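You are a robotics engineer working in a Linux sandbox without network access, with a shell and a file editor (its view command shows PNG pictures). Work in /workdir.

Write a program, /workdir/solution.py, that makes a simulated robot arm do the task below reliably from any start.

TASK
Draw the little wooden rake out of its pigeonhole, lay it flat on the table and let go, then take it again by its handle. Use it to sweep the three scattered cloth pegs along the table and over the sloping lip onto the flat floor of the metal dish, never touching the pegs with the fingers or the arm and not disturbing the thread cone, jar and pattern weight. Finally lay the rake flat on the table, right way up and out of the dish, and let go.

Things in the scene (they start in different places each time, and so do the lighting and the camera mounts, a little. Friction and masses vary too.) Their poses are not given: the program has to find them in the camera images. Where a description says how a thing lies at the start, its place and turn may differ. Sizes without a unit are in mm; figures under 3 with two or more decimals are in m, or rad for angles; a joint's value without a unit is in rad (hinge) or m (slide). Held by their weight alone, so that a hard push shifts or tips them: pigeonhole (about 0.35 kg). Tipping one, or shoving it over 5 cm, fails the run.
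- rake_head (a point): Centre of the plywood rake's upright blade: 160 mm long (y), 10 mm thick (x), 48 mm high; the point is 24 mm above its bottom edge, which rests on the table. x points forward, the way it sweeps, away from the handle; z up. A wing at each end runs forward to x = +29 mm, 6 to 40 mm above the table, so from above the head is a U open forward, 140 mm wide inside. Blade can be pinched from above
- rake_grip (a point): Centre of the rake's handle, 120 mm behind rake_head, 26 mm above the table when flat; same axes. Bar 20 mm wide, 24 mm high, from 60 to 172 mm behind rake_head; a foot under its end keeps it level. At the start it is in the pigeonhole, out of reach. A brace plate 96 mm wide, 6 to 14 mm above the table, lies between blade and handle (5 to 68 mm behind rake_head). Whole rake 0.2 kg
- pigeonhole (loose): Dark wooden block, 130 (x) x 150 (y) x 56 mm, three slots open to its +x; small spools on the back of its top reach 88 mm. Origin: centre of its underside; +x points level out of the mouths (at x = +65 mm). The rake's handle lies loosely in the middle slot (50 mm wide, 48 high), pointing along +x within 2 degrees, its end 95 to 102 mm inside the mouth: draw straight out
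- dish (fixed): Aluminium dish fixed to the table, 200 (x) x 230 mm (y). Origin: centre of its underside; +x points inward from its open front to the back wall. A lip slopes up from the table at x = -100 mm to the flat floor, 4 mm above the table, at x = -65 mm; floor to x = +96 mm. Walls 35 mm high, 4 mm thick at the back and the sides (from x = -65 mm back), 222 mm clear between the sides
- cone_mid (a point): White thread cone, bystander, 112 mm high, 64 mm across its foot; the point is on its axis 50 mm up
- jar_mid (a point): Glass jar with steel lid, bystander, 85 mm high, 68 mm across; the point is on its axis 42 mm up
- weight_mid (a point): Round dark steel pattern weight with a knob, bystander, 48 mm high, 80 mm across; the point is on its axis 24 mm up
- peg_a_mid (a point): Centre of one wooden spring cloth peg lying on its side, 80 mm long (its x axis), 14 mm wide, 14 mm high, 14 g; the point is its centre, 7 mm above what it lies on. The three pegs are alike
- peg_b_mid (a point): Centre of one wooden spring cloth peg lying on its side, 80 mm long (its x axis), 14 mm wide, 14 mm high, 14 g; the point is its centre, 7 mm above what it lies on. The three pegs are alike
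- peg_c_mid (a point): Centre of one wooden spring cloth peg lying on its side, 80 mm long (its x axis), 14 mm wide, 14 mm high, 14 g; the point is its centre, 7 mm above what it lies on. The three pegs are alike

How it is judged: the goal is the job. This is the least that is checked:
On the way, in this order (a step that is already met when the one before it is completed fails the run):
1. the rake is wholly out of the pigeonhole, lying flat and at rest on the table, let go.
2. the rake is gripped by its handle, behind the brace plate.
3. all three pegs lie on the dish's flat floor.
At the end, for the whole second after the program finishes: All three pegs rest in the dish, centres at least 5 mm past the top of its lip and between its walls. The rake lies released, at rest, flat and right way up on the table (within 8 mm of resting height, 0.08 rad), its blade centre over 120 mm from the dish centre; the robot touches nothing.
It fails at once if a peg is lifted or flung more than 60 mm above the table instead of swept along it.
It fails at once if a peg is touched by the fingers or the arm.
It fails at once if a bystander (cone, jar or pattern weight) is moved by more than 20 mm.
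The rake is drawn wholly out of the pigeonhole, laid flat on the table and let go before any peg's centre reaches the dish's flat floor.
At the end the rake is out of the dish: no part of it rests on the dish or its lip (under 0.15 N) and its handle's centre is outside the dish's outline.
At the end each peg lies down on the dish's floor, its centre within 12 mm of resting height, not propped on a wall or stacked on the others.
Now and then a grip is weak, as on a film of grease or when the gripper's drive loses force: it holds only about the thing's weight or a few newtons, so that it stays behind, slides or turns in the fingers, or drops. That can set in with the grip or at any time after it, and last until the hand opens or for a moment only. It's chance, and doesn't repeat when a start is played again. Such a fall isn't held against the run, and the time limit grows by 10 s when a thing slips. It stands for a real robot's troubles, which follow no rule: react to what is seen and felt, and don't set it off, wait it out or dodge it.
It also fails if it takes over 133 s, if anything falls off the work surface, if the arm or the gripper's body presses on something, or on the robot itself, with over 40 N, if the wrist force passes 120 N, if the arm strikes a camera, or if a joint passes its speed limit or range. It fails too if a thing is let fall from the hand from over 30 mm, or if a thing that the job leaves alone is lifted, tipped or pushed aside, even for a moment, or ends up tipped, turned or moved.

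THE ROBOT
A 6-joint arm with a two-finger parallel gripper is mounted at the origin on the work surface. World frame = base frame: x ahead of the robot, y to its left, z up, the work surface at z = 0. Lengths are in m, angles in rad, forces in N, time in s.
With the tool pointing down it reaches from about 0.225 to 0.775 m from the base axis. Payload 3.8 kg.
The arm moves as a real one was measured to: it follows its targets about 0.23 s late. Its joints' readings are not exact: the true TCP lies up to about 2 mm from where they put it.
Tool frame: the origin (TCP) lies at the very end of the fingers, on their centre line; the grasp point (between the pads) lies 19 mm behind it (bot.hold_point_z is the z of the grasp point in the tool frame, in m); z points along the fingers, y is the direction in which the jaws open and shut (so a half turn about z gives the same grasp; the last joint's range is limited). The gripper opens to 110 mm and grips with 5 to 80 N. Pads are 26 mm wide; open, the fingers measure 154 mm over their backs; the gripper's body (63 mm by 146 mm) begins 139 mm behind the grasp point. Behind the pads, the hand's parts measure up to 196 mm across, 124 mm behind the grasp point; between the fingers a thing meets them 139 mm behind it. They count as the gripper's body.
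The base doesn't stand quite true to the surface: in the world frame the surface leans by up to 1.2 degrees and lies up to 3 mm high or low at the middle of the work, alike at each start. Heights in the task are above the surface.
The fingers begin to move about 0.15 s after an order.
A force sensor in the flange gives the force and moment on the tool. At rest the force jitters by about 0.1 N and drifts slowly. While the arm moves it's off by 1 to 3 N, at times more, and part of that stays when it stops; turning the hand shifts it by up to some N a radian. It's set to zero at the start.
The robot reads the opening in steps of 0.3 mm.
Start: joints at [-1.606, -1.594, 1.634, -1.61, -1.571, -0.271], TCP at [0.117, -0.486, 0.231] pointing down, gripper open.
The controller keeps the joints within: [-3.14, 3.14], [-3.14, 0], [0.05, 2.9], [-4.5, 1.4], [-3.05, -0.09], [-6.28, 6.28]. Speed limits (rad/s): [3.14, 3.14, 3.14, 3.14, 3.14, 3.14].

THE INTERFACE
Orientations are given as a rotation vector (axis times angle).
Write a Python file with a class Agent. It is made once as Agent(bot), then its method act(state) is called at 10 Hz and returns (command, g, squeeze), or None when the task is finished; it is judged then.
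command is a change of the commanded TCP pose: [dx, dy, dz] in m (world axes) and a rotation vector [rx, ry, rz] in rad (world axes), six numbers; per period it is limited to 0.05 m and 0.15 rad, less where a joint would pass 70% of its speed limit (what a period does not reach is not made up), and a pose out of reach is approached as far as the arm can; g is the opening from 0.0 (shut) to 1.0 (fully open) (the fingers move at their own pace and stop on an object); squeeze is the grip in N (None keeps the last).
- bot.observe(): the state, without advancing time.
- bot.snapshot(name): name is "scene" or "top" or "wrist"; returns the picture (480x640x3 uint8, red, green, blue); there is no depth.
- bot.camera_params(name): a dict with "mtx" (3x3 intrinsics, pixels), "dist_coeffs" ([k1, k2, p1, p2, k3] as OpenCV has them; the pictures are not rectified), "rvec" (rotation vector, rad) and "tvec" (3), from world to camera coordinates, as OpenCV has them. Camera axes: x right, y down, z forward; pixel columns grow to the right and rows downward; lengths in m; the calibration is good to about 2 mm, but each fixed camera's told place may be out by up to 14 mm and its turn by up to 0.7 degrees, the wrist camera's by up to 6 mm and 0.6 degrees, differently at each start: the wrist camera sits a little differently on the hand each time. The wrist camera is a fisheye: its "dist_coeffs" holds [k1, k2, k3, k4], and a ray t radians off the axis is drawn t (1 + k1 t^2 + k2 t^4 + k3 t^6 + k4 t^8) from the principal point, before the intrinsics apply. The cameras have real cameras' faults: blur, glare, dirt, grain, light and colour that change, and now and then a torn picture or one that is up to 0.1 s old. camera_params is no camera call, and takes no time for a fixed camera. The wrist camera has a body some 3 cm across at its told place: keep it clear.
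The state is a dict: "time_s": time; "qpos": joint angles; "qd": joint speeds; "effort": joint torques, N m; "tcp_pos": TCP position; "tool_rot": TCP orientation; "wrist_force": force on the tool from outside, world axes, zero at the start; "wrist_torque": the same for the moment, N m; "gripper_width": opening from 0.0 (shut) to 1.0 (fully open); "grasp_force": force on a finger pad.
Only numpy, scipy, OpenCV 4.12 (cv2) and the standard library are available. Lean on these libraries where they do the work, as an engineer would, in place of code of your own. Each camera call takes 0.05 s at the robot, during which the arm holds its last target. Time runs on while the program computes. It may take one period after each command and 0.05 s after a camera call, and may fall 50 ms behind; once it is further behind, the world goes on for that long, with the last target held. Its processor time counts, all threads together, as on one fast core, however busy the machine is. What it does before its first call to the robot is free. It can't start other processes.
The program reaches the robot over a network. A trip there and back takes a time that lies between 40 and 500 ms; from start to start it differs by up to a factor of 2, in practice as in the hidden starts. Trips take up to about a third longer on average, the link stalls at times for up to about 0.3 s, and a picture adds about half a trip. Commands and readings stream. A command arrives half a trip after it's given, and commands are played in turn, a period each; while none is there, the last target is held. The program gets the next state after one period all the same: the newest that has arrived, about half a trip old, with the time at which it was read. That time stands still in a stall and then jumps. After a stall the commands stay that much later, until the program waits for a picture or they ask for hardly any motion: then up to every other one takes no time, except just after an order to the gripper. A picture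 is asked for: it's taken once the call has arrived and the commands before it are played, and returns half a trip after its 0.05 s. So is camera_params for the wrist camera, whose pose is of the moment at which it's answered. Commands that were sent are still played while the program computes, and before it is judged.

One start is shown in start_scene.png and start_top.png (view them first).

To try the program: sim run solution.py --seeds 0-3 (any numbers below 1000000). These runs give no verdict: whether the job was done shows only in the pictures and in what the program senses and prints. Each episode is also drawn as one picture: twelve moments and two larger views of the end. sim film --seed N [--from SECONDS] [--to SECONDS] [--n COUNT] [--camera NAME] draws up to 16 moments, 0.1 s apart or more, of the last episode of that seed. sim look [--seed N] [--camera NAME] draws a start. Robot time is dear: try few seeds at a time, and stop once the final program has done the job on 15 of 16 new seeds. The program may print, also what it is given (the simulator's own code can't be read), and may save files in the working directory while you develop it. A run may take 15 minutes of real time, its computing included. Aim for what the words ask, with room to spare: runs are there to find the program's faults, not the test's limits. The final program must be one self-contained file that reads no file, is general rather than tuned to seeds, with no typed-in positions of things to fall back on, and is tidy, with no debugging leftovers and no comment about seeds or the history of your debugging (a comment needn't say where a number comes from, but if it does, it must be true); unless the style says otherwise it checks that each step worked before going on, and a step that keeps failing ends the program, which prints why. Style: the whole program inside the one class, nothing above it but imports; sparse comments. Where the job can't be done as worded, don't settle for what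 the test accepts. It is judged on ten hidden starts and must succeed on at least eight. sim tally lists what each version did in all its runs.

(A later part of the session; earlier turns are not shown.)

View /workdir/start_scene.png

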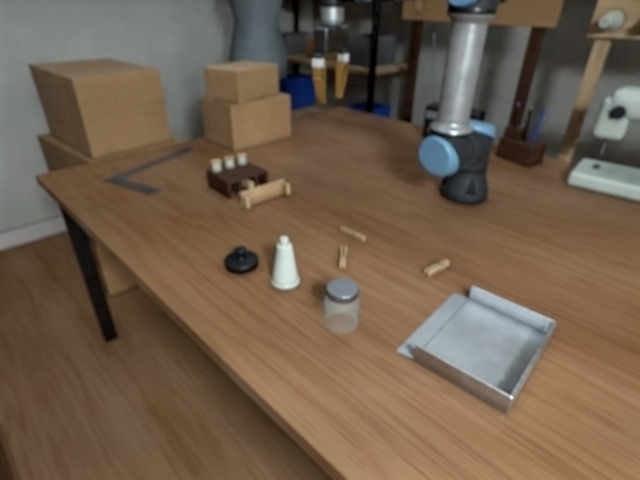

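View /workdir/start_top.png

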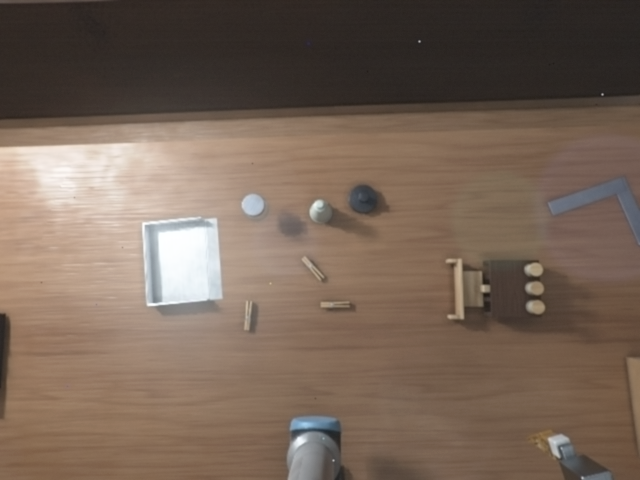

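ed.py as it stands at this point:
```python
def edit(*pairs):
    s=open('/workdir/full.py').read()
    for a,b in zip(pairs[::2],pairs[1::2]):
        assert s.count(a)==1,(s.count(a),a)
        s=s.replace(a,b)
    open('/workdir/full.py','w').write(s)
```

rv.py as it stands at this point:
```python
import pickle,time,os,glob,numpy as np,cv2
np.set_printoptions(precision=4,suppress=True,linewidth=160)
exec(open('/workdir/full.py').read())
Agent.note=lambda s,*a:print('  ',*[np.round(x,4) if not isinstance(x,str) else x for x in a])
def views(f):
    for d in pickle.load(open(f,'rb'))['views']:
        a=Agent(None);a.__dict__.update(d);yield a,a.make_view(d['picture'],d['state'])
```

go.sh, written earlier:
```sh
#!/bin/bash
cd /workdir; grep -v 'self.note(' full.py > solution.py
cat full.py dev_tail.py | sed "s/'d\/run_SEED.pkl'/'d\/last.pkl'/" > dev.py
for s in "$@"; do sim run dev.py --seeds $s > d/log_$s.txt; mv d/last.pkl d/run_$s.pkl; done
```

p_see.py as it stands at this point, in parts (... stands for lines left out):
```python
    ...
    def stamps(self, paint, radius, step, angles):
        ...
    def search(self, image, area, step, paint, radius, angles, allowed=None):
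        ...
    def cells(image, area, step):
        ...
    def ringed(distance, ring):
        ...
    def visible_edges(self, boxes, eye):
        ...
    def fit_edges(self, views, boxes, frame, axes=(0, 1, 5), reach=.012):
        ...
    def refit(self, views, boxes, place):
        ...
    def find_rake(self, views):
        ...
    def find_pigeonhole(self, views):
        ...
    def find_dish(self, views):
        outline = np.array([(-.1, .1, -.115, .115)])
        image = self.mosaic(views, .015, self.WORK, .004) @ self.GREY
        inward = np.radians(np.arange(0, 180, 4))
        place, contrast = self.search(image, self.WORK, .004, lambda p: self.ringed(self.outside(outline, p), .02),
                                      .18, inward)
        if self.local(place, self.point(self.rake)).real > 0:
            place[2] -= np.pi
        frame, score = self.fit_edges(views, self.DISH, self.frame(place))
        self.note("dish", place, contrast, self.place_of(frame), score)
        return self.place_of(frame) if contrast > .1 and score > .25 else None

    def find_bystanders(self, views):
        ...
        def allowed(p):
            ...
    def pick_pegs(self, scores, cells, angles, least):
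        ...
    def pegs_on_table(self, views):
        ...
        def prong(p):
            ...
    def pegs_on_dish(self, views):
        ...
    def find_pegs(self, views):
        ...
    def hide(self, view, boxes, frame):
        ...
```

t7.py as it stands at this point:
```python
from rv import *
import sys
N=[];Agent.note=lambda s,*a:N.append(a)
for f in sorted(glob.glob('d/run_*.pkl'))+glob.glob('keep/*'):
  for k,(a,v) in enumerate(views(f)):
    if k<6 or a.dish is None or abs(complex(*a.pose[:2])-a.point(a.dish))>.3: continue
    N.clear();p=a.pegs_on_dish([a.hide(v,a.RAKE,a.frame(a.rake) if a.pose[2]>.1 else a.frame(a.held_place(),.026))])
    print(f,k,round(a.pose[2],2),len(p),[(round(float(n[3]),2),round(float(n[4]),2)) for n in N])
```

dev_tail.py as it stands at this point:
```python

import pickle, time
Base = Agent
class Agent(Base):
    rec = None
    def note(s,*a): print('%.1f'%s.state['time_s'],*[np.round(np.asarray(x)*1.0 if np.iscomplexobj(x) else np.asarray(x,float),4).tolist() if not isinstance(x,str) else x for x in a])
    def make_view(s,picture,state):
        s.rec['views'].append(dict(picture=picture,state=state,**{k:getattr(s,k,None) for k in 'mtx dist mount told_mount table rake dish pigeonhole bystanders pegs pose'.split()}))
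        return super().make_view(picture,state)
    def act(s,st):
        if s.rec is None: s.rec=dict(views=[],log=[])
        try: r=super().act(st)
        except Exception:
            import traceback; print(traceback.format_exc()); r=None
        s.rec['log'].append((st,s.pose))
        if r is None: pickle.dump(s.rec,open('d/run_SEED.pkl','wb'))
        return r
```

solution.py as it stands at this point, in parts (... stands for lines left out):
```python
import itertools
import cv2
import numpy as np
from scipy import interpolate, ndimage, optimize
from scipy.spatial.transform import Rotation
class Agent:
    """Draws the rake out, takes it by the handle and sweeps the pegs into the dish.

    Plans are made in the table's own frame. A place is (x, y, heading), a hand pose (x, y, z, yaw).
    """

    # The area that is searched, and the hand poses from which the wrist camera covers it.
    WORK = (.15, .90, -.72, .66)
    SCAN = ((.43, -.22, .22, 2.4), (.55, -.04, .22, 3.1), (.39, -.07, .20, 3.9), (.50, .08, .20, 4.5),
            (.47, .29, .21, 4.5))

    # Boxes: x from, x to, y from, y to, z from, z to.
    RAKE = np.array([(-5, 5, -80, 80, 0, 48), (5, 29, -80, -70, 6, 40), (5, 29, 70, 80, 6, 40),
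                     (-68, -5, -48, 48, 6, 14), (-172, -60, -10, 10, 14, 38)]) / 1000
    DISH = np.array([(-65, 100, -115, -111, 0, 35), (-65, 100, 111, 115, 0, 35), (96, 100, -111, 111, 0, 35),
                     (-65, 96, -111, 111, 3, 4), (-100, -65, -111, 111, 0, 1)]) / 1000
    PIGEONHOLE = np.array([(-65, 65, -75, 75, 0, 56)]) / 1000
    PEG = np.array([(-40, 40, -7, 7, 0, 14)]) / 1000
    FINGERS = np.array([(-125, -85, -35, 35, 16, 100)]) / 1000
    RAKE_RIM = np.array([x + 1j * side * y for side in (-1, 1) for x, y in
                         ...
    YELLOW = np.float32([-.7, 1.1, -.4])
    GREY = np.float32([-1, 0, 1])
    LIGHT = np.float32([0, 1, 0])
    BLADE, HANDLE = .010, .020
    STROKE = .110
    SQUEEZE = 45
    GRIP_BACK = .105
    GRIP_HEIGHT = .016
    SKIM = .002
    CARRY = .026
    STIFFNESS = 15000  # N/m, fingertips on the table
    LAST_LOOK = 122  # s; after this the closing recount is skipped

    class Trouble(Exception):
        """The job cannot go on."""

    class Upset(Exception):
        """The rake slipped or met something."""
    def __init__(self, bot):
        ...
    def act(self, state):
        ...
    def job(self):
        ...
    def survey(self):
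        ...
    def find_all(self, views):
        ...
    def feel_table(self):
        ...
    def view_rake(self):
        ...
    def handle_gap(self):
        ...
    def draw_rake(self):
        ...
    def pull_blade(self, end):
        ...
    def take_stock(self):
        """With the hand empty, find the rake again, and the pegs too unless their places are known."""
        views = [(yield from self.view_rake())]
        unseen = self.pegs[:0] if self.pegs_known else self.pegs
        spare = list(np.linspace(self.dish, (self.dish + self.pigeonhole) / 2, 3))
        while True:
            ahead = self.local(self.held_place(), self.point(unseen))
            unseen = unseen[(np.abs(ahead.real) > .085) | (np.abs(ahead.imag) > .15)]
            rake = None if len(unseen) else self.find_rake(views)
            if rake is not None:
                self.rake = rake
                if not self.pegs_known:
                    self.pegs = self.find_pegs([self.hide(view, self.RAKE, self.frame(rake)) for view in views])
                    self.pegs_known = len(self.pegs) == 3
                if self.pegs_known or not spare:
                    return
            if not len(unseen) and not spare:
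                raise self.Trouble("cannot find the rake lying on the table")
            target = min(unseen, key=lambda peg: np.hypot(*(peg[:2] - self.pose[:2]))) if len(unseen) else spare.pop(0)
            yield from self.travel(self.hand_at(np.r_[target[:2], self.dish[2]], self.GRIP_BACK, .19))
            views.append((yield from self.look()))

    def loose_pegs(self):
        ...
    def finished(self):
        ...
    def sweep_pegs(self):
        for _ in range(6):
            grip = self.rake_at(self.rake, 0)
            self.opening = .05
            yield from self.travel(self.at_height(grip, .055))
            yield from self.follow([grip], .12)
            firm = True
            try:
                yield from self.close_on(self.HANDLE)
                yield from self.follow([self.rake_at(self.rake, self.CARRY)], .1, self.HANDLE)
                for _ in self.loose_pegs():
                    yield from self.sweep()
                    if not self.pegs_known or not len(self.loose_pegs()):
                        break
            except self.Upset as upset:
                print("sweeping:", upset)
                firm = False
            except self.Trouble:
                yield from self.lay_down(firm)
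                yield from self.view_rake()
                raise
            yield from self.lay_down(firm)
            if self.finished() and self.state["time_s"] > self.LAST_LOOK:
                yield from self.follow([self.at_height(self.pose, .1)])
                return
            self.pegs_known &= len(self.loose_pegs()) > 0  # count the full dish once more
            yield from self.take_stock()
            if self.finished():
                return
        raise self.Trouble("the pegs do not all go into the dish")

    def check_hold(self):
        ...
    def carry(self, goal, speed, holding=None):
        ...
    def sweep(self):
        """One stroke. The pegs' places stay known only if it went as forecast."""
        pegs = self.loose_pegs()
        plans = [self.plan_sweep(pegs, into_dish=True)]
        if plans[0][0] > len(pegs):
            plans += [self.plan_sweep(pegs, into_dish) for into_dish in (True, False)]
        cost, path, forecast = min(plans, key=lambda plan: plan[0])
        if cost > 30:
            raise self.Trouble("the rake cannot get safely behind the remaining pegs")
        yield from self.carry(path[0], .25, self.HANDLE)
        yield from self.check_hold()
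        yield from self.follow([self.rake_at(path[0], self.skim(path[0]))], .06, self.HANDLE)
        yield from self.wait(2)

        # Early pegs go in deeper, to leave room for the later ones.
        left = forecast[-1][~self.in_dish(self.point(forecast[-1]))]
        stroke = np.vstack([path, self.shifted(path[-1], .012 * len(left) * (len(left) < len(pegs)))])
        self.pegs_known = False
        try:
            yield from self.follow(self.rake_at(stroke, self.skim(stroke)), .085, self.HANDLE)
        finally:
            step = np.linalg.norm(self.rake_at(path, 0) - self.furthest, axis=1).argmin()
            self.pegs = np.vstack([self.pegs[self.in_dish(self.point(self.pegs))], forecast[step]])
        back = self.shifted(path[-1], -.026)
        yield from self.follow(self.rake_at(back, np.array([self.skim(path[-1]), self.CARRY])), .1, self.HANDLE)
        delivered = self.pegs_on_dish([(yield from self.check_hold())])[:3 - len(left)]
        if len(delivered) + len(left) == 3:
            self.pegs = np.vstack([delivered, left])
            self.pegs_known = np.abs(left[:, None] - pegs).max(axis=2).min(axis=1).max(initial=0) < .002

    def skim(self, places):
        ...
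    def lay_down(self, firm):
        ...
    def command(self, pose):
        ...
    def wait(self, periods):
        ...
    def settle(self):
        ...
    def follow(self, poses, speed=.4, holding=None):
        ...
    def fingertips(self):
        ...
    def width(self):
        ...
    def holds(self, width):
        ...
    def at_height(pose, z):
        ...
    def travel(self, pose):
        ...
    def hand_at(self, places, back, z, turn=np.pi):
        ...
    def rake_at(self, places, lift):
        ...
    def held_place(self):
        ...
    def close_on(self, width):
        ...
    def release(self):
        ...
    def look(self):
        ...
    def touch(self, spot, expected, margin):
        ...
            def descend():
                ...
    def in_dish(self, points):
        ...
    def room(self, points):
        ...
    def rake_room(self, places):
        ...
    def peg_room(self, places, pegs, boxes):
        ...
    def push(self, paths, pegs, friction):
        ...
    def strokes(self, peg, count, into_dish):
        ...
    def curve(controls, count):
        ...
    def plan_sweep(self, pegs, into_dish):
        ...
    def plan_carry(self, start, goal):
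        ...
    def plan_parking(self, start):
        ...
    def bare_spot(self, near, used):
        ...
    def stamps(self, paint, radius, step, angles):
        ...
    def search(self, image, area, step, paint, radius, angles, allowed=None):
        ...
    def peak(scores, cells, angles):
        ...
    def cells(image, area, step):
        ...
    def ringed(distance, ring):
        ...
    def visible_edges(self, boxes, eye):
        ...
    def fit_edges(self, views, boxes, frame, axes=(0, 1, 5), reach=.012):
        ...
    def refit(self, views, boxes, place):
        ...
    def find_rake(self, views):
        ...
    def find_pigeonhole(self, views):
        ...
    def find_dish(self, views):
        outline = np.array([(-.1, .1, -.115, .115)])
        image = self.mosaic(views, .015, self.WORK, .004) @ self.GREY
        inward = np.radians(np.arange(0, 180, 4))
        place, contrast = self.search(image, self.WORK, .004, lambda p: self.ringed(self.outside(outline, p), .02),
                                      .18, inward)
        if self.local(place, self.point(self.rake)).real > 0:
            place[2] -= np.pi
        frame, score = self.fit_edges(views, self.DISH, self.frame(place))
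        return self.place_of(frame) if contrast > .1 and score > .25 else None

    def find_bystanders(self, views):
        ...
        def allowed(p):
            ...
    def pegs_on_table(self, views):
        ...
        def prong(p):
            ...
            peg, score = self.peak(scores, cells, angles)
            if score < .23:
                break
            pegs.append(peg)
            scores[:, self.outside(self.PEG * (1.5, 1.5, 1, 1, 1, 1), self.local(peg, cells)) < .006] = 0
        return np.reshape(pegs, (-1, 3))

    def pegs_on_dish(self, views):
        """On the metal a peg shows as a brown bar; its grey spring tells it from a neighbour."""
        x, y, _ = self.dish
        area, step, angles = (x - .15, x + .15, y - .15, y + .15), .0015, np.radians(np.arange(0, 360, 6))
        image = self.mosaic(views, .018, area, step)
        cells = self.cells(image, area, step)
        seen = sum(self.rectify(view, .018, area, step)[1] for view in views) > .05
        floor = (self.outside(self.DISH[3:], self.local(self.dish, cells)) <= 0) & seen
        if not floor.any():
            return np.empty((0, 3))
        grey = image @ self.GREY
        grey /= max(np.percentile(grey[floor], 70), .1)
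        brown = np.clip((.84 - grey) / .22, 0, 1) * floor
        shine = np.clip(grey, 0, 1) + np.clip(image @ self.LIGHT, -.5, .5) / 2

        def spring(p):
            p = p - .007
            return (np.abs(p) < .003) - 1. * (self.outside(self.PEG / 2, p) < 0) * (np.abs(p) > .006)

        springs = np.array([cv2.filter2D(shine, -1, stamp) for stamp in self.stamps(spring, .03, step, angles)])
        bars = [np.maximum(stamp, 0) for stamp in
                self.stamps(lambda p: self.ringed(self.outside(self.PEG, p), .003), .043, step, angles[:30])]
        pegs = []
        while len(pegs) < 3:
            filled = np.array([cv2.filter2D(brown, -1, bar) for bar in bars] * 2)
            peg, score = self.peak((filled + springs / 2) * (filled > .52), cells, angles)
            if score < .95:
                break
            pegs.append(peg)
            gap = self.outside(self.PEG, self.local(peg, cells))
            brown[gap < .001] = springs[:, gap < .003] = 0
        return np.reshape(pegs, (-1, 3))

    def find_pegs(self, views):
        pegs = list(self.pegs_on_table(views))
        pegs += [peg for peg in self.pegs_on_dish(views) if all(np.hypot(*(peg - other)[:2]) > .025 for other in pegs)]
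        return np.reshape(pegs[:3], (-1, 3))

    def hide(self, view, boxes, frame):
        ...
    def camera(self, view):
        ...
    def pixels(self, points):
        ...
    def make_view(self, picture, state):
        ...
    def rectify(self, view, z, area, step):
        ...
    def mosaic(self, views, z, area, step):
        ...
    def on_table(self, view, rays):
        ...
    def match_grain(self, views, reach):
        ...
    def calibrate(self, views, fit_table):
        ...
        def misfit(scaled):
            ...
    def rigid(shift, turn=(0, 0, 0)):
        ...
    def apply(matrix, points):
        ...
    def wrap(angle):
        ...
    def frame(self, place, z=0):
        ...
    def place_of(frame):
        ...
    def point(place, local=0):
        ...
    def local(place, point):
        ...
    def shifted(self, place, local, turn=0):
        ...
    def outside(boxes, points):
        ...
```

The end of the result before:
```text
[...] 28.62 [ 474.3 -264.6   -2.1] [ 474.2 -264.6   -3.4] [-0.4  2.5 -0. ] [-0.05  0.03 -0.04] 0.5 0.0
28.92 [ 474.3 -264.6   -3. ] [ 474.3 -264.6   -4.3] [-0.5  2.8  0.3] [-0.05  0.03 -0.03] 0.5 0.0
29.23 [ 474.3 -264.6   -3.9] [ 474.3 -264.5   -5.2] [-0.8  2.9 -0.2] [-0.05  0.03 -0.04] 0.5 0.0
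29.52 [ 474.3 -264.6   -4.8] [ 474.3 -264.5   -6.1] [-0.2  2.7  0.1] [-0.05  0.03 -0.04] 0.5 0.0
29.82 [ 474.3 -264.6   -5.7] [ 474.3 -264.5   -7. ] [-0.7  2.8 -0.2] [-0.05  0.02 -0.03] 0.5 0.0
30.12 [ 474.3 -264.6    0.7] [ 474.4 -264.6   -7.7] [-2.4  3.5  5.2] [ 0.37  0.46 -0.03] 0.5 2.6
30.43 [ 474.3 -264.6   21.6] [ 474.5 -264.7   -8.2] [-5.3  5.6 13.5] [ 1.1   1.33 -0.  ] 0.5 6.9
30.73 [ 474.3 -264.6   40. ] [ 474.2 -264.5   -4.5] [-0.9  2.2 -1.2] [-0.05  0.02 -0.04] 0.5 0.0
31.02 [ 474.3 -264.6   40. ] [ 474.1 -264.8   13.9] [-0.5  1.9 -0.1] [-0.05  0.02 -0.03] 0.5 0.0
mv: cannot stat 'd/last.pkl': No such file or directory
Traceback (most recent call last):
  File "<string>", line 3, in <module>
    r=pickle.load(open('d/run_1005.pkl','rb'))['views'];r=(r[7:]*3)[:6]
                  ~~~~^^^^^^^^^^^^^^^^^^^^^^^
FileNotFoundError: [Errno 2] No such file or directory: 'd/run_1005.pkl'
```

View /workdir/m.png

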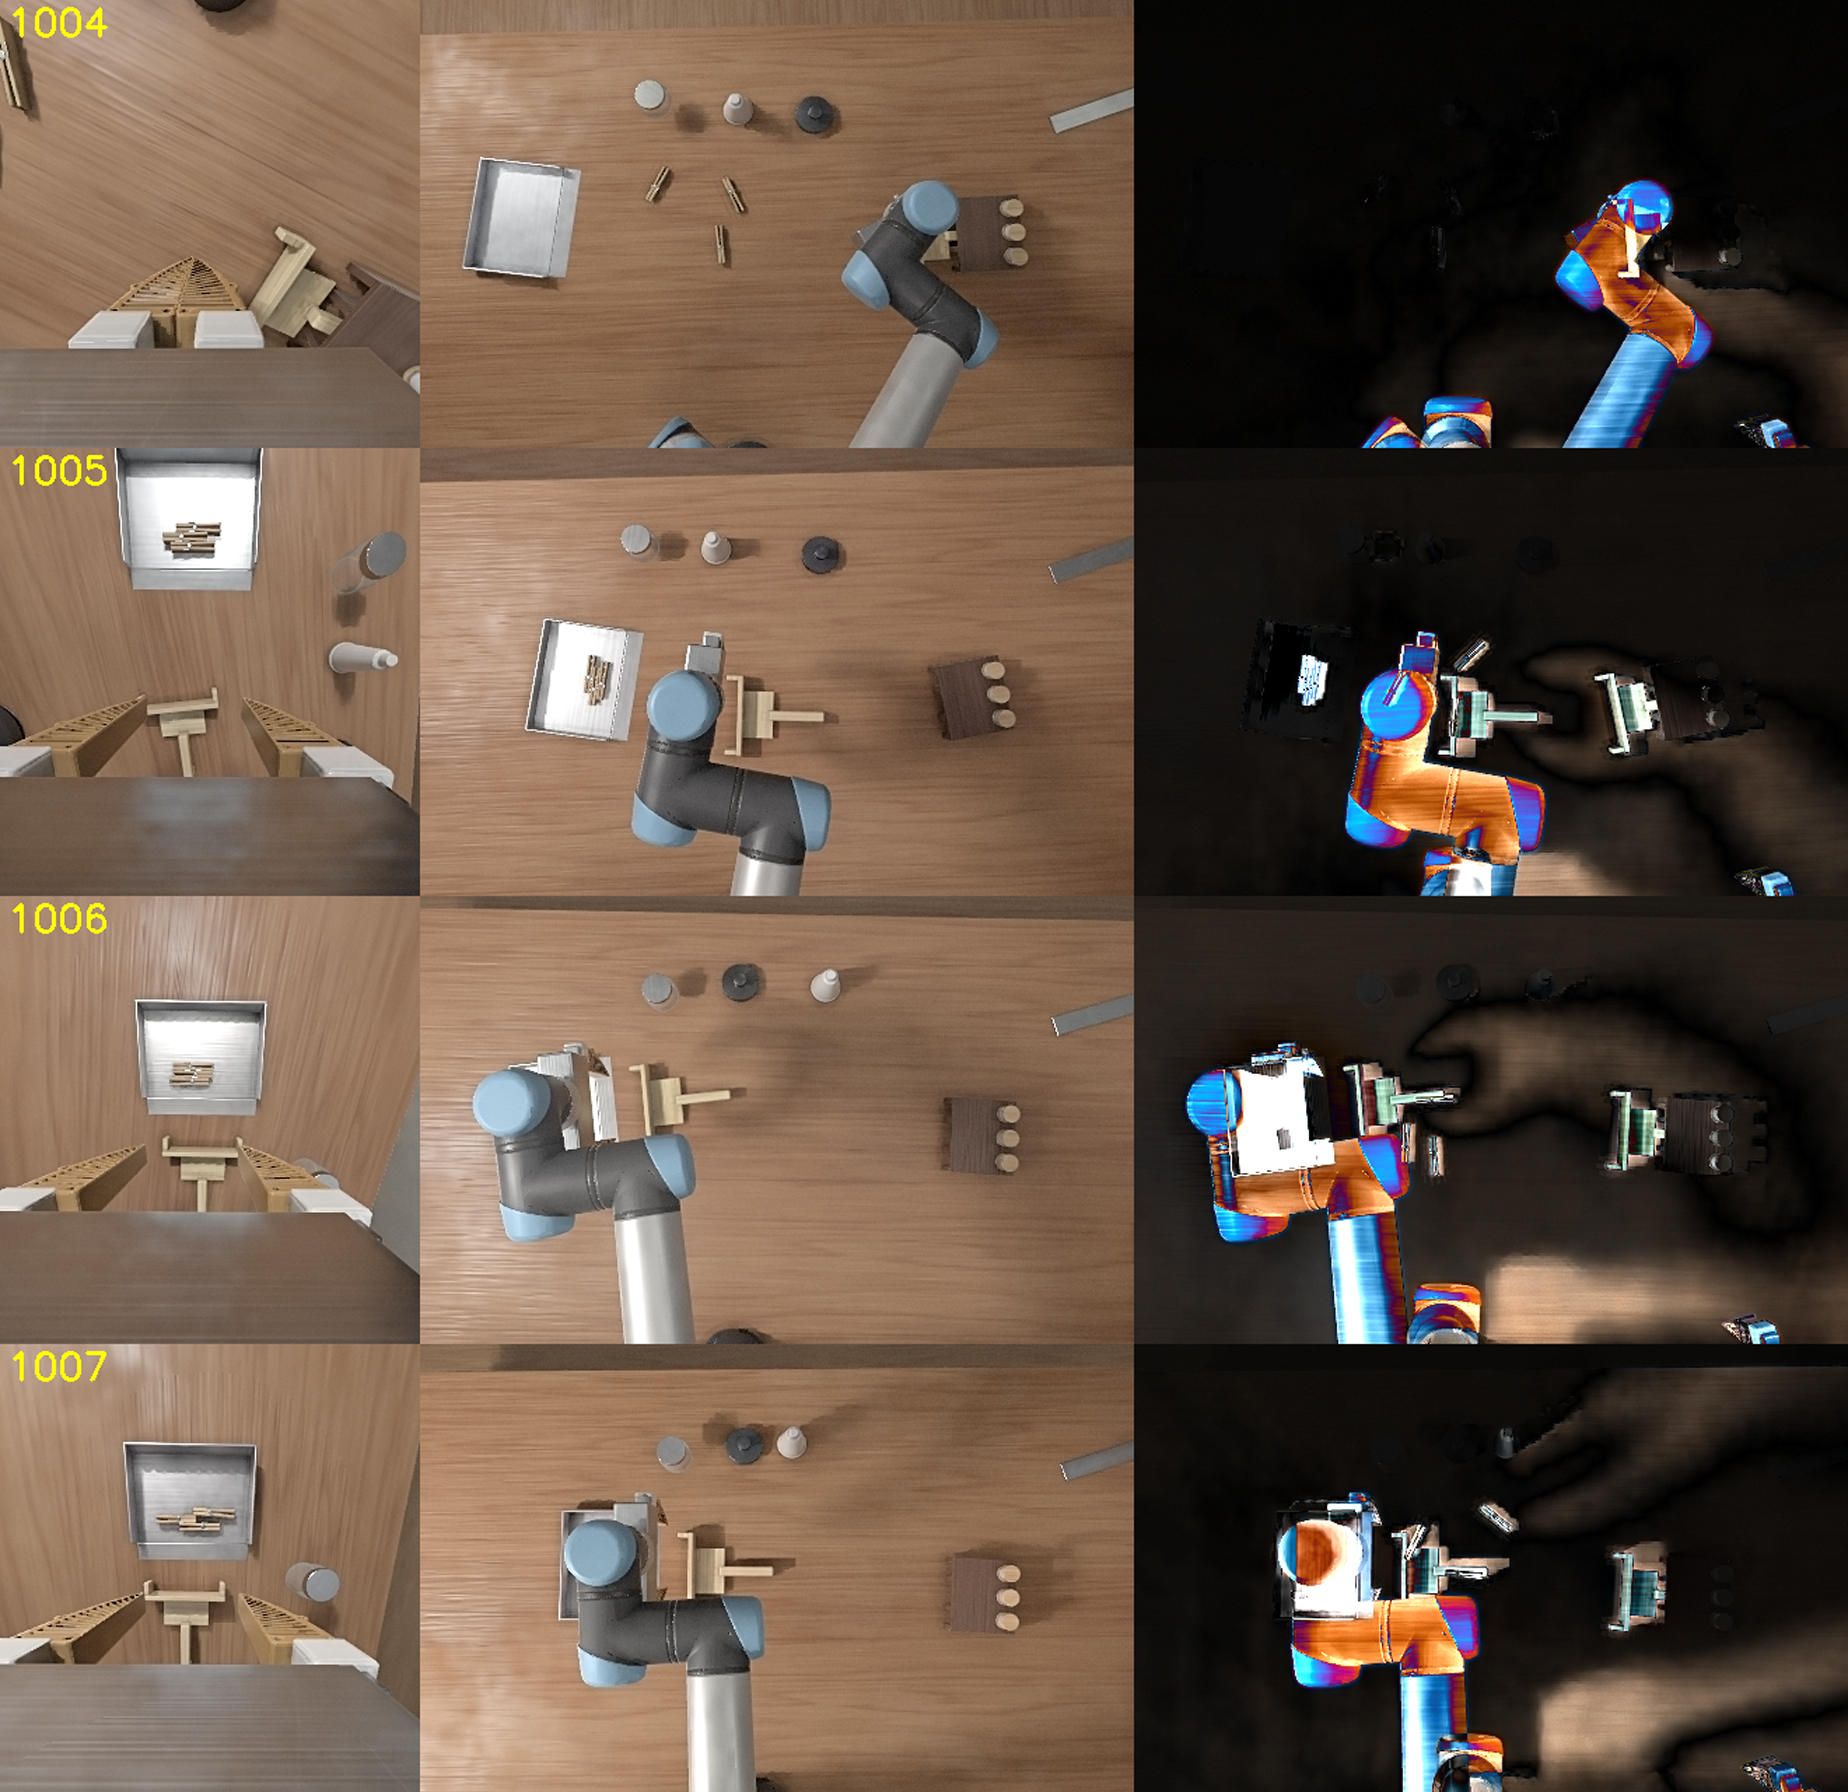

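```bash
cd /workdir; python3 - <<'E'
from ed import edit
edit('''        inward = np.radians(np.arange(0, 180, 4))
        place, contrast = self.search(image, self.WORK, .004, lambda p: self.ringed(self.outside(outline, p), .02),
                                      .18, inward)
        if self.local(place, self.point(self.rake)).real > 0:
            place[2] -= np.pi
        frame, score = self.fit_edges(views, self.DISH, self.frame(place))
''','''
        def paint(p):
            return self.ringed(self.outside(outline, p), .02)

        # The outline is nearly square, so the walls' edges decide which side is open.
        rough, contrast = self.search(image, self.WORK, .004, paint, .18, np.radians(np.arange(0, 180, 4)))
        away = np.angle(self.point(rough) - self.point(self.rake))
        headings = away + self.wrap(rough[2] + np.arange(4) * np.pi / 2 - away)
        guesses = [self.search(image, self.WORK, .004, paint, .18, heading + np.linspace(-.1, .1, 5))[0]
                   for heading in headings if abs(heading - away) < np.pi / 2]
        frame, score = max((self.fit_edges(views, self.DISH, self.frame(guess), reach=.016) for guess in guesses),
                           key=lambda fit: fit[1])
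''','self.note("dish", place,','self.note("dish", rough,','contrast > .1 and score > .25','contrast > .1 and score > .38')
E
./go.sh; sed "s/        if r is None: pickle/        if st['time_s']>67: r=None\n        if r is None: pickle/" dev.py > devi.py; sim run devi.py --seeds 1005 > d/log_1005.txt; mv d/last.pkl d/run_1005.pkl
cat > t8.py <<'E'
from rv import *
N=[];Agent.note=lambda s,*a:N.append(a)
for f in sorted(glob.glob('d/run_*.pkl')):
    L=[x for x in views(f) if x[0].dish is None][:5];a=L[0][0];V=[v for _,v in L];N.clear();t=time.process_time();a.calibrate(V,True);m=a.find_all(V)
    print(f,m,round(time.process_time()-t,1),a.dish,[(n[0],round(float(n[-1]),2)) for n in N], N[0][2].round(2))
E
python3 t8.py
python3 - <<'E'
from rv import *
o=[]
for a,v in list(views('d/run_1005.pkl'))[7:]:
    if abs(complex(*a.pose[:2])-a.point(a.dish))>.3: continue
    x,y,_=a.dish;m=a.mosaic([v],.018,(x-.12,x+.12,y-.11,y+.11),.0005)
    g=lambda w,b:cv2.cvtColor(np.clip(b+m@w,0,255).astype('u1'),8)
    o.append(np.vstack([np.clip(np.exp(m)*[150,110,80],0,255).astype('u1')[...,::-1],g([-300,0,300],80)]))
cv2.imwrite('m.png',np.hstack(o))
E
```

View /workdir/m.png

```text
d/run_1.pkl None 7.8 [0.5481 0.3681 1.5897] [('rake', 0.65), ('pig', 0.62), ('dish', 0.64), ('by', 0.83), ('by', 0.63), ('by', 0.38), ('peg', 0.51), ('peg', 0.51), ('peg', 0.5)] 0.2
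d/run_1004.pkl None 7.7 [0.5386 0.4539 1.4192] [('rake', 0.56), ('pig', 0.49), ('dish', 0.41), ('by', 0.89), ('by', 0.55), ('by', 0.32), ('peg', 0.47), ('peg', 0.45), ('peg', 0.44)] 0.1
d/run_1005.pkl None 7.7 [0.5119 0.3206 1.4083] [('rake', 0.63), ('pig', 0.57), ('dish', 0.5), ('by', 1.24), ('by', 0.51), ('by', 0.35), ('peg', 0.49), ('peg', 0.48), ('peg', 0.46)] 0.1
d/run_11.pkl None 5.4 [0.5519 0.362  1.5757] [('rake', 0.57), ('pig', 0.54), ('dish', 0.56), ('by', 0.91), ('by', 0.59), ('by', 0.53), ('peg', 0.51), ('peg', 0.44), ('peg', 0.35)] 0.1
d/run_15.pkl None 7.2 [0.5274 0.3872 1.7453] [('rake', 0.63), ('pig', 0.55), ('dish', 0.56), ('by', 0.83), ('by', 0.4), ('by', 0.29), ('peg', 0.46), ('peg', 0.43), ('peg', 0.38)] 0.11
d/run_16.pkl None 7.2 [0.4335 0.3598 1.6715] [('rake', 0.6), ('pig', 0.58), ('dish', 0.6), ('by', 0.66), ('by', 0.51), ('by', 0.34), ('peg', 0.44), ('peg', 0.42), ('peg', 0.38)] 0.14
d/run_2.pkl None 7.4 [0.4896 0.3495 1.3923] [('rake', 0.58), ('pig', 0.47), ('dish', 0.5), ('by', 0.88), ('by', 0.49), ('by', 0.42), ('peg', 0.47), ('peg', 0.42), ('peg', 0.35)] 0.11
d/run_20.pkl None 4.8 [0.5046 0.3686 1.4541] [('rake', 0.65), ('pig', 0.57), ('dish', 0.67), ('by', 1.34), ('by', 0.7), ('by', 0.48), ('peg', 0.55), ('peg', 0.5), ('peg', 0.45)] 0.16
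d/run_22.pkl None 7.6 [0.5288 0.4316 1.3305] [('rake', 0.66), ('pig', 0.61), ('dish', 0.6), ('by', 1.49), ('by', 0.57), ('by', 0.69), ('peg', 0.56), ('peg', 0.51), ('peg', 0.45)] 0.17
d/run_29.pkl None 5.1 [0.5178 0.3527 1.6317] [('rake', 0.63), ('pig', 0.58), ('dish', 0.48), ('by', 1.05), ('by', 0.59), ('by', 0.57), ('peg', 0.46), ('peg', 0.42), ('peg', 0.39)] 0.08
d/run_3.pkl None 7.7 [0.5476 0.3054 1.5817] [('rake', 0.58), ('pig', 0.53), ('dish', 0.61), ('by', 1.2), ('by', 0.54), ('by', 0.37), ('peg', 0.51), ('peg', 0.43), ('peg', 0.42)] 0.11
d/run_30.pkl None 7.2 [0.5692 0.3743 1.6517] [('rake', 0.65), ('pig', 0.57), ('dish', 0.59), ('by', 0.82), ('by', 0.59), ('by', 0.35), ('peg', 0.51), ('peg', 0.41), ('peg', 0.39)] 0.15
d/run_33.pkl None 7.8 [0.4809 0.3417 1.3465] [('rake', 0.64), ('pig', 0.58), ('dish', 0.61), ('by', 1.2), ('by', 0.64), ('by', 0.59), ('peg', 0.5), ('peg', 0.49), ('peg', 0.4)] 0.12
d/run_4.pkl None 5.1 [0.5568 0.377  1.5519] [('rake', 0.6), ('pig', 0.56), ('dish', 0.48), ('by', 1.1), ('by', 0.5), ('by', 0.25), ('peg', 0.49), ('peg', 0.44), ('peg', 0.42)] 0.13
d/run_9.pkl None 7.9 [0.4131 0.3557 1.3623] [('rake', 0.62), ('pig', 0.49), ('dish', 0.53), ('by', 0.91), ('by', 0.44), ('by', 0.33), ('peg', 0.47), ('peg', 0.43), ('peg', 0.41)] 0.13
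```

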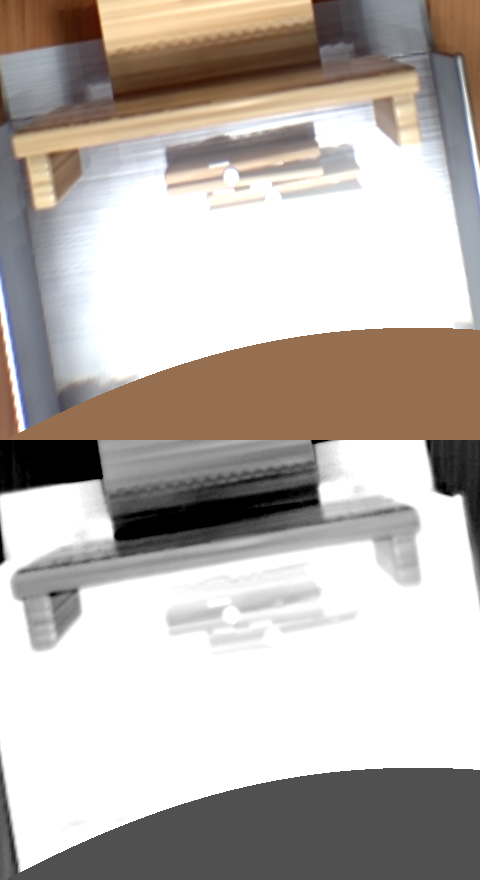

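```bash
cd /workdir; export OMP_NUM_THREADS=1; python3 - <<'E'
from ed import edit
s=open('full.py').read()
edit('def pegs_on_dish(self, views):','def pegs_on_dish(self, view):',
'''        image = self.mosaic(views, .018, area, step)
''','''        image, weight = self.rectify(view, .018, area, step)
''',
'''        seen = sum(self.rectify(view, .018, area, step)[1] for view in views) > .05
''','',
'''<= 0) & seen
        if not floor.any():''','''<= 0) & (weight > .2)
        if floor.sum() < 2000:''',
'''        brown = np.clip((.84 - grey) / .22, 0, 1) * floor
''','''        brownest = float(np.clip(1 - np.percentile(grey[floor], 1.2), .35, 1))  # less where glare bleaches them
        brown = np.clip(((1 - grey) / brownest - .16) / .22, 0, 1) * floor
''',
'np.clip(grey, 0, 1) +','np.clip(1 - (1 - grey) / brownest, 0, 1) +',
'''        pegs += [peg for peg in self.pegs_on_dish(views) if''','''        on_dish = max((self.pegs_on_dish(view) for view in views[::-1]), key=len)
        pegs += [peg for peg in on_dish if''',
'self.pegs_on_dish([(yield from self.check_hold())])','self.pegs_on_dish((yield from self.check_hold()))',
'''        spare = list(np.linspace(self.dish, (self.dish + self.pigeonhole) / 2, 3))
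''','''        spare = [self.shifted(self.dish, .14), self.shifted(self.dish, -.2), (self.dish + self.pigeonhole) / 2]
''',
'''            if self.finished():
                return
        raise''','''            if self.finished():
                return
            if len(self.pegs) < 3 and not len(self.loose_pegs()) and self.state["time_s"] > self.LAST_LOOK - 25:
                raise self.Trouble(f"no peg is seen on the table, but only {len(self.pegs)} are counted in the dish")
        raise''',
'if self.pegs_known or not spare:','if self.pegs_known or not spare or self.state["time_s"] > self.LAST_LOOK:',
'after this the closing recount is skipped','after this, looks that only confirm are skipped',
'(.47, .29, .21, 4.5)','(.47, .33, .21, 4.6)','(.50, .08, .20, 4.5)','(.50, .10, .20, 4.5)','contrast > .1 and score > .38','contrast > .1 and score > .34')
E
sed -i 's/a.pegs_on_dish(\[\(.*\)\])$/a.pegs_on_dish(\1)/; s/>\.3: continue/>.45: continue/' t7.py; python3 t7.py | grep -v ' 0 \[\]'
python3 - <<'E'
from rv import *
exec(open('off.py').read().split('def draw')[1].join(['def draw','']))
L=list(views('d/run_1004.pkl'))[:5];a=L[0][0];V=[v for _,v in L];a.calibrate(V,True);a.find_all(V)
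cv2.imwrite('m.png',np.hstack([draw(a,V[k],L[k][0].picture,[(a.DISH,a.frame(a.dish))])[:450] for k in (1,4)]))
E
```

View /workdir/m.png

```text
d/run_1.pkl 8 0.04 2 [(1.45, 0.98), (1.36, 0.94), (0.56, 0.52)]
d/run_1.pkl 10 0.04 3 [(1.45, 0.98), (1.42, 0.98), (1.37, 0.93)]
d/run_1.pkl 11 0.19 3 [(1.37, 0.98), (1.33, 0.97), (1.32, 0.94)]
d/run_1.pkl 12 0.2 3 [(1.39, 0.97), (1.33, 0.97), (1.22, 0.89)]
d/run_1.pkl 13 0.04 3 [(1.29, 1.0), (1.27, 0.99), (1.21, 0.91)]
d/run_1.pkl 14 0.04 3 [(1.44, 0.98), (1.35, 0.97), (1.32, 0.97)]
d/run_1.pkl 15 0.19 3 [(1.36, 0.99), (1.33, 0.98), (1.3, 0.95)]
d/run_1.pkl 16 0.2 3 [(1.41, 0.97), (1.33, 0.96), (1.22, 0.89)]
d/run_1.pkl 17 0.2 3 [(1.34, 0.99), (1.3, 0.98), (1.29, 0.96)]
d/run_1005.pkl 11 0.04 1 [(1.3, 0.92), (0.91, 0.71)]
d/run_11.pkl 7 0.04 2 [(1.46, 0.96), (1.39, 0.89), (0.63, 0.56)]
d/run_11.pkl 9 0.04 3 [(1.47, 0.97), (1.41, 0.94), (1.31, 0.81)]
d/run_11.pkl 10 0.19 3 [(1.38, 0.94), (1.33, 0.9), (1.02, 0.63)]
d/run_15.pkl 8 0.04 2 [(1.53, 0.97), (1.44, 0.93), (0.85, 0.66)]
d/run_15.pkl 9 0.19 2 [(1.42, 0.97), (1.32, 0.93), (0.77, 0.72)]
d/run_15.pkl 10 0.2 2 [(1.46, 0.95), (1.31, 0.89), (-0.0, 0.5)]
d/run_15.pkl 11 0.2 2 [(1.39, 0.95), (1.34, 0.92), (0.78, 0.71)]
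d/run_15.pkl 14 0.04 3 [(1.53, 0.98), (1.48, 0.97), (1.44, 0.91)]
d/run_15.pkl 15 0.19 3 [(1.46, 0.97), (1.39, 0.96), (1.32, 0.93)]
d/run_15.pkl 16 0.2 3 [(1.47, 0.97), (1.36, 0.97), (1.26, 0.87)]
d/run_16.pkl 9 0.19 0 [(0.0, 0.43)]
d/run_16.pkl 11 0.04 1 [(1.42, 0.95), (0.61, 0.54)]
d/run_16.pkl 13 0.04 2 [(1.48, 0.97), (1.39, 0.92), (0.0, 0.47)]
d/run_16.pkl 15 0.04 3 [(1.47, 0.99), (1.43, 0.97), (1.21, 0.73)]
d/run_16.pkl 16 0.19 3 [(1.36, 0.99), (1.32, 0.94), (1.3, 0.94)]
d/run_16.pkl 17 0.19 3 [(1.42, 0.99), (1.33, 0.9), (1.26, 0.86)]
d/run_2.pkl 8 0.19 0 [(0.0, 0.33)]
d/run_2.pkl 10 0.04 0 [(0.0, 0.38)]
d/run_2.pkl 11 0.04 2 [(1.37, 0.94), (1.33, 0.93), (0.0, 0.21)]
d/run_2.pkl 13 0.04 3 [(1.37, 0.96), (1.35, 0.94), (1.28, 0.91)]
d/run_2.pkl 14 0.19 3 [(1.38, 0.97), (1.31, 0.92), (1.24, 0.84)]
d/run_2.pkl 15 0.19 3 [(1.34, 0.98), (1.32, 0.98), (1.3, 0.98)]
d/run_20.pkl 7 0.04 2 [(1.45, 0.92), (1.39, 0.84), (0.0, 0.39)]
d/run_20.pkl 9 0.04 3 [(1.42, 0.93), (1.4, 0.91), (1.33, 0.83)]
d/run_20.pkl 10 0.19 2 [(1.38, 0.89), (1.19, 0.82), (0.95, 0.66)]
d/run_20.pkl 11 0.21 3 [(1.41, 0.93), (1.34, 0.91), (1.3, 0.91)]
d/run_22.pkl 8 0.04 2 [(1.49, 0.97), (1.46, 0.97), (0.0, 0.44)]
d/run_22.pkl 10 0.04 3 [(1.49, 0.98), (1.46, 0.98), (1.42, 0.96)]
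d/run_22.pkl 11 0.19 3 [(1.38, 0.98), (1.36, 0.96), (1.33, 0.96)]
d/run_22.pkl 12 0.2 3 [(1.41, 0.98), (1.33, 0.98), (1.32, 0.96)]
d/run_29.pkl 7 0.04 2 [(1.37, 0.92), (1.26, 0.83), (0.0, 0.48)]
d/run_29.pkl 9 0.04 3 [(1.39, 0.92), (1.32, 0.89), (1.25, 0.84)]
d/run_29.pkl 10 0.19 3 [(1.37, 0.92), (1.26, 0.88), (1.11, 0.69)]
d/run_29.pkl 11 0.21 3 [(1.37, 0.95), (1.34, 0.94), (1.3, 0.94)]
d/run_3.pkl 8 0.19 2 [(1.32, 0.94), (1.0, 0.73), (0.81, 0.53)]
d/run_3.pkl 10 0.19 2 [(1.34, 0.97), (1.1, 0.85), (-0.0, 0.39)]
d/run_3.pkl 12 0.04 3 [(1.45, 0.99), (1.39, 0.96), (1.37, 0.9)]
d/run_3.pkl 13 0.19 3 [(1.36, 0.96), (1.23, 0.95), (1.15, 0.77)]
d/run_3.pkl 14 0.19 3 [(1.34, 0.98), (1.32, 0.98), (1.22, 0.89)]
d/run_30.pkl 9 0.04 2 [(1.45, 0.99), (1.4, 0.97), (0.7, 0.62)]
d/run_30.pkl 10 0.19 2 [(1.37, 0.96), (1.29, 0.89), (0.82, 0.63)]
d/run_30.pkl 11 0.2 2 [(1.4, 0.97), (1.37, 0.96), (0.0, 0.44)]
d/run_30.pkl 12 0.2 2 [(1.34, 0.98), (1.15, 0.84), (0.9, 0.74)]
d/run_30.pkl 17 0.2 2 [(1.32, 0.98), (1.26, 0.91), (0.73, 0.61)]
d/run_30.pkl 18 0.2 2 [(1.39, 0.97), (1.37, 0.96), (0.0, 0.44)]
d/run_30.pkl 20 0.04 3 [(1.46, 1.0), (1.39, 0.96), (1.39, 0.94)]
d/run_30.pkl 21 0.19 3 [(1.38, 1.0), (1.31, 0.94), (1.23, 0.91)]
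d/run_30.pkl 22 0.2 3 [(1.41, 1.0), (1.36, 0.96), (1.33, 0.92)]
d/run_30.pkl 23 0.19 3 [(1.38, 1.0), (1.29, 0.94), (1.23, 0.9)]
d/run_33.pkl 8 0.04 2 [(1.44, 0.94), (1.36, 0.89), (-0.0, 0.5)]
d/run_33.pkl 10 0.04 3 [(1.43, 0.99), (1.4, 0.93), (1.36, 0.87)]
d/run_33.pkl 11 0.19 3 [(1.4, 0.99), (1.31, 0.9), (1.26, 0.83)]
d/run_33.pkl 12 0.2 3 [(1.37, 0.98), (1.37, 0.97), (1.3, 0.93)]
d/run_33.pkl 13 0.19 3 [(1.41, 0.99), (1.33, 0.9), (1.26, 0.82)]
d/run_4.pkl 7 0.04 2 [(1.39, 0.94), (1.14, 0.75), (0.62, 0.56)]
d/run_4.pkl 9 0.04 3 [(1.49, 0.97), (1.33, 0.93), (1.11, 0.74)]
d/run_4.pkl 10 0.19 3 [(1.44, 0.98), (1.3, 0.86), (1.06, 0.69)]
d/run_4.pkl 11 0.21 3 [(1.34, 0.99), (1.33, 0.99), (1.3, 0.93)]
d/run_9.pkl 10 0.2 0 [(0.0, 0.28)]
d/run_9.pkl 11 0.2 0 [(0.0, 0.38)]
d/run_9.pkl 14 0.2 0 [(0.0, 0.28)]
d/run_9.pkl 15 0.2 0 [(0.0, 0.38)]
d/run_9.pkl 17 0.04 3 [(1.47, 0.95), (1.35, 0.93), (1.16, 0.77)]
d/run_9.pkl 18 0.19 3 [(1.46, 0.95), (1.3, 0.93), (1.15, 0.77)]
d/run_9.pkl 19 0.2 3 [(1.42, 0.96), (1.34, 0.95), (1.33, 0.93)]
keep/b33.pkl 8 0.04 2 [(1.44, 0.94), (1.36, 0.89), (-0.0, 0.5)]
keep/b33.pkl 10 0.04 3 [(1.43, 0.99), (1.4, 0.93), (1.36, 0.87)]
keep/b33.pkl 11 0.19 3 [(1.4, 0.99), (1.31, 0.9), (1.26, 0.83)]
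keep/b33.pkl 12 0.2 3 [(1.37, 0.98), (1.37, 0.97), (1.3, 0.93)]
keep/b33.pkl 13 0.19 3 [(1.41, 0.99), (1.33, 0.9), (1.26, 0.82)]
keep/b15.pkl 8 0.04 2 [(1.53, 0.97), (1.44, 0.93), (0.85, 0.66)]
keep/b15.pkl 9 0.19 2 [(1.42, 0.97), (1.32, 0.93), (0.77, 0.72)]
keep/b15.pkl 10 0.2 2 [(1.46, 0.95), (1.31, 0.89), (-0.0, 0.5)]
keep/b15.pkl 11 0.2 2 [(1.39, 0.95), (1.34, 0.92), (0.78, 0.71)]
keep/b15.pkl 14 0.04 3 [(1.53, 0.98), (1.48, 0.97), (1.44, 0.91)]
keep/b15.pkl 15 0.19 3 [(1.46, 0.97), (1.39, 0.96), (1.32, 0.93)]
keep/b15.pkl 16 0.2 3 [(1.47, 0.97), (1.36, 0.97), (1.26, 0.87)]
keep/b30.pkl 9 0.04 2 [(1.45, 0.99), (1.4, 0.97), (0.7, 0.62)]
keep/b30.pkl 10 0.19 2 [(1.37, 0.96), (1.29, 0.89), (0.82, 0.63)]
keep/b30.pkl 11 0.2 2 [(1.4, 0.97), (1.37, 0.96), (0.0, 0.44)]
keep/b30.pkl 12 0.2 2 [(1.34, 0.98), (1.15, 0.84), (0.9, 0.74)]
keep/b30.pkl 17 0.2 2 [(1.32, 0.98), (1.26, 0.91), (0.73, 0.61)]
keep/b30.pkl 18 0.2 2 [(1.39, 0.97), (1.37, 0.96), (0.0, 0.44)]
keep/b30.pkl 20 0.04 3 [(1.46, 1.0), (1.39, 0.96), (1.39, 0.94)]
keep/b30.pkl 21 0.19 3 [(1.38, 1.0), (1.31, 0.94), (1.23, 0.91)]
keep/b30.pkl 22 0.2 3 [(1.41, 1.0), (1.36, 0.96), (1.33, 0.92)]
keep/b30.pkl 23 0.19 3 [(1.38, 1.0), (1.29, 0.94), (1.23, 0.9)]
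keep/a20.pkl 7 0.04 2 [(1.45, 0.92), (1.41, 0.91), (0.0, 0.35)]
keep/a20.pkl 8 0.19 2 [(1.36, 0.89), (1.12, 0.61), (0.52, 0.52)]
keep/a11.pkl 7 0.04 2 [(1.45, 0.96), (1.39, 0.9), (-0.0, 0.5)]
keep/a11.pkl 8 0.19 2 [(1.38, 0.97), (1.29, 0.85), (0.72, 0.71)]
keep/b1.pkl 8 0.04 2 [(1.45, 0.98), (1.36, 0.94), (0.56, 0.52)]
keep/b1.pkl 10 0.04 3 [(1.45, 0.98), (1.42, 0.98), (1.37, 0.93)]
keep/b1.pkl 11 0.19 3 [(1.37, 0.98), (1.33, 0.97), (1.32, 0.94)]
keep/b1.pkl 12 0.2 3 [(1.39, 0.97), (1.33, 0.97), (1.22, 0.89)]
keep/b1.pkl 13 0.04 3 [(1.29, 1.0), (1.27, 0.99), (1.21, 0.91)]
keep/b1.pkl 14 0.04 3 [(1.44, 0.98), (1.35, 0.97), (1.32, 0.97)]
keep/b1.pkl 15 0.19 3 [(1.36, 0.99), (1.33, 0.98), (1.3, 0.95)]
keep/b1.pkl 16 0.2 3 [(1.41, 0.97), (1.33, 0.96), (1.22, 0.89)]
keep/b1.pkl 17 0.2 3 [(1.34, 0.99), (1.3, 0.98), (1.29, 0.96)]
   rake [ 0.478  -0.36    1.5708] 0.1031 [ 0.4773 -0.3645  1.6008] 0.5639
   pig (-0.1379-0.0016j) -0.01 0.4898
   dish [0.522 0.464 3.002] 0.5691 [0.5386 0.4539 1.4192] 0.4137
   by [ 0.747 -0.162  0.   ] 0.8918
   by [0.783 0.177 0.   ] 0.55
   by [0.759 0.003 0.   ] 0.3186
   peg (-0.2643-0.1086j) 1.1988 0.4701
   peg (-0.4258-0.1044j) -1.0003 0.4509
   peg (-0.4131+0.0007j) -1.3145 0.4381
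```

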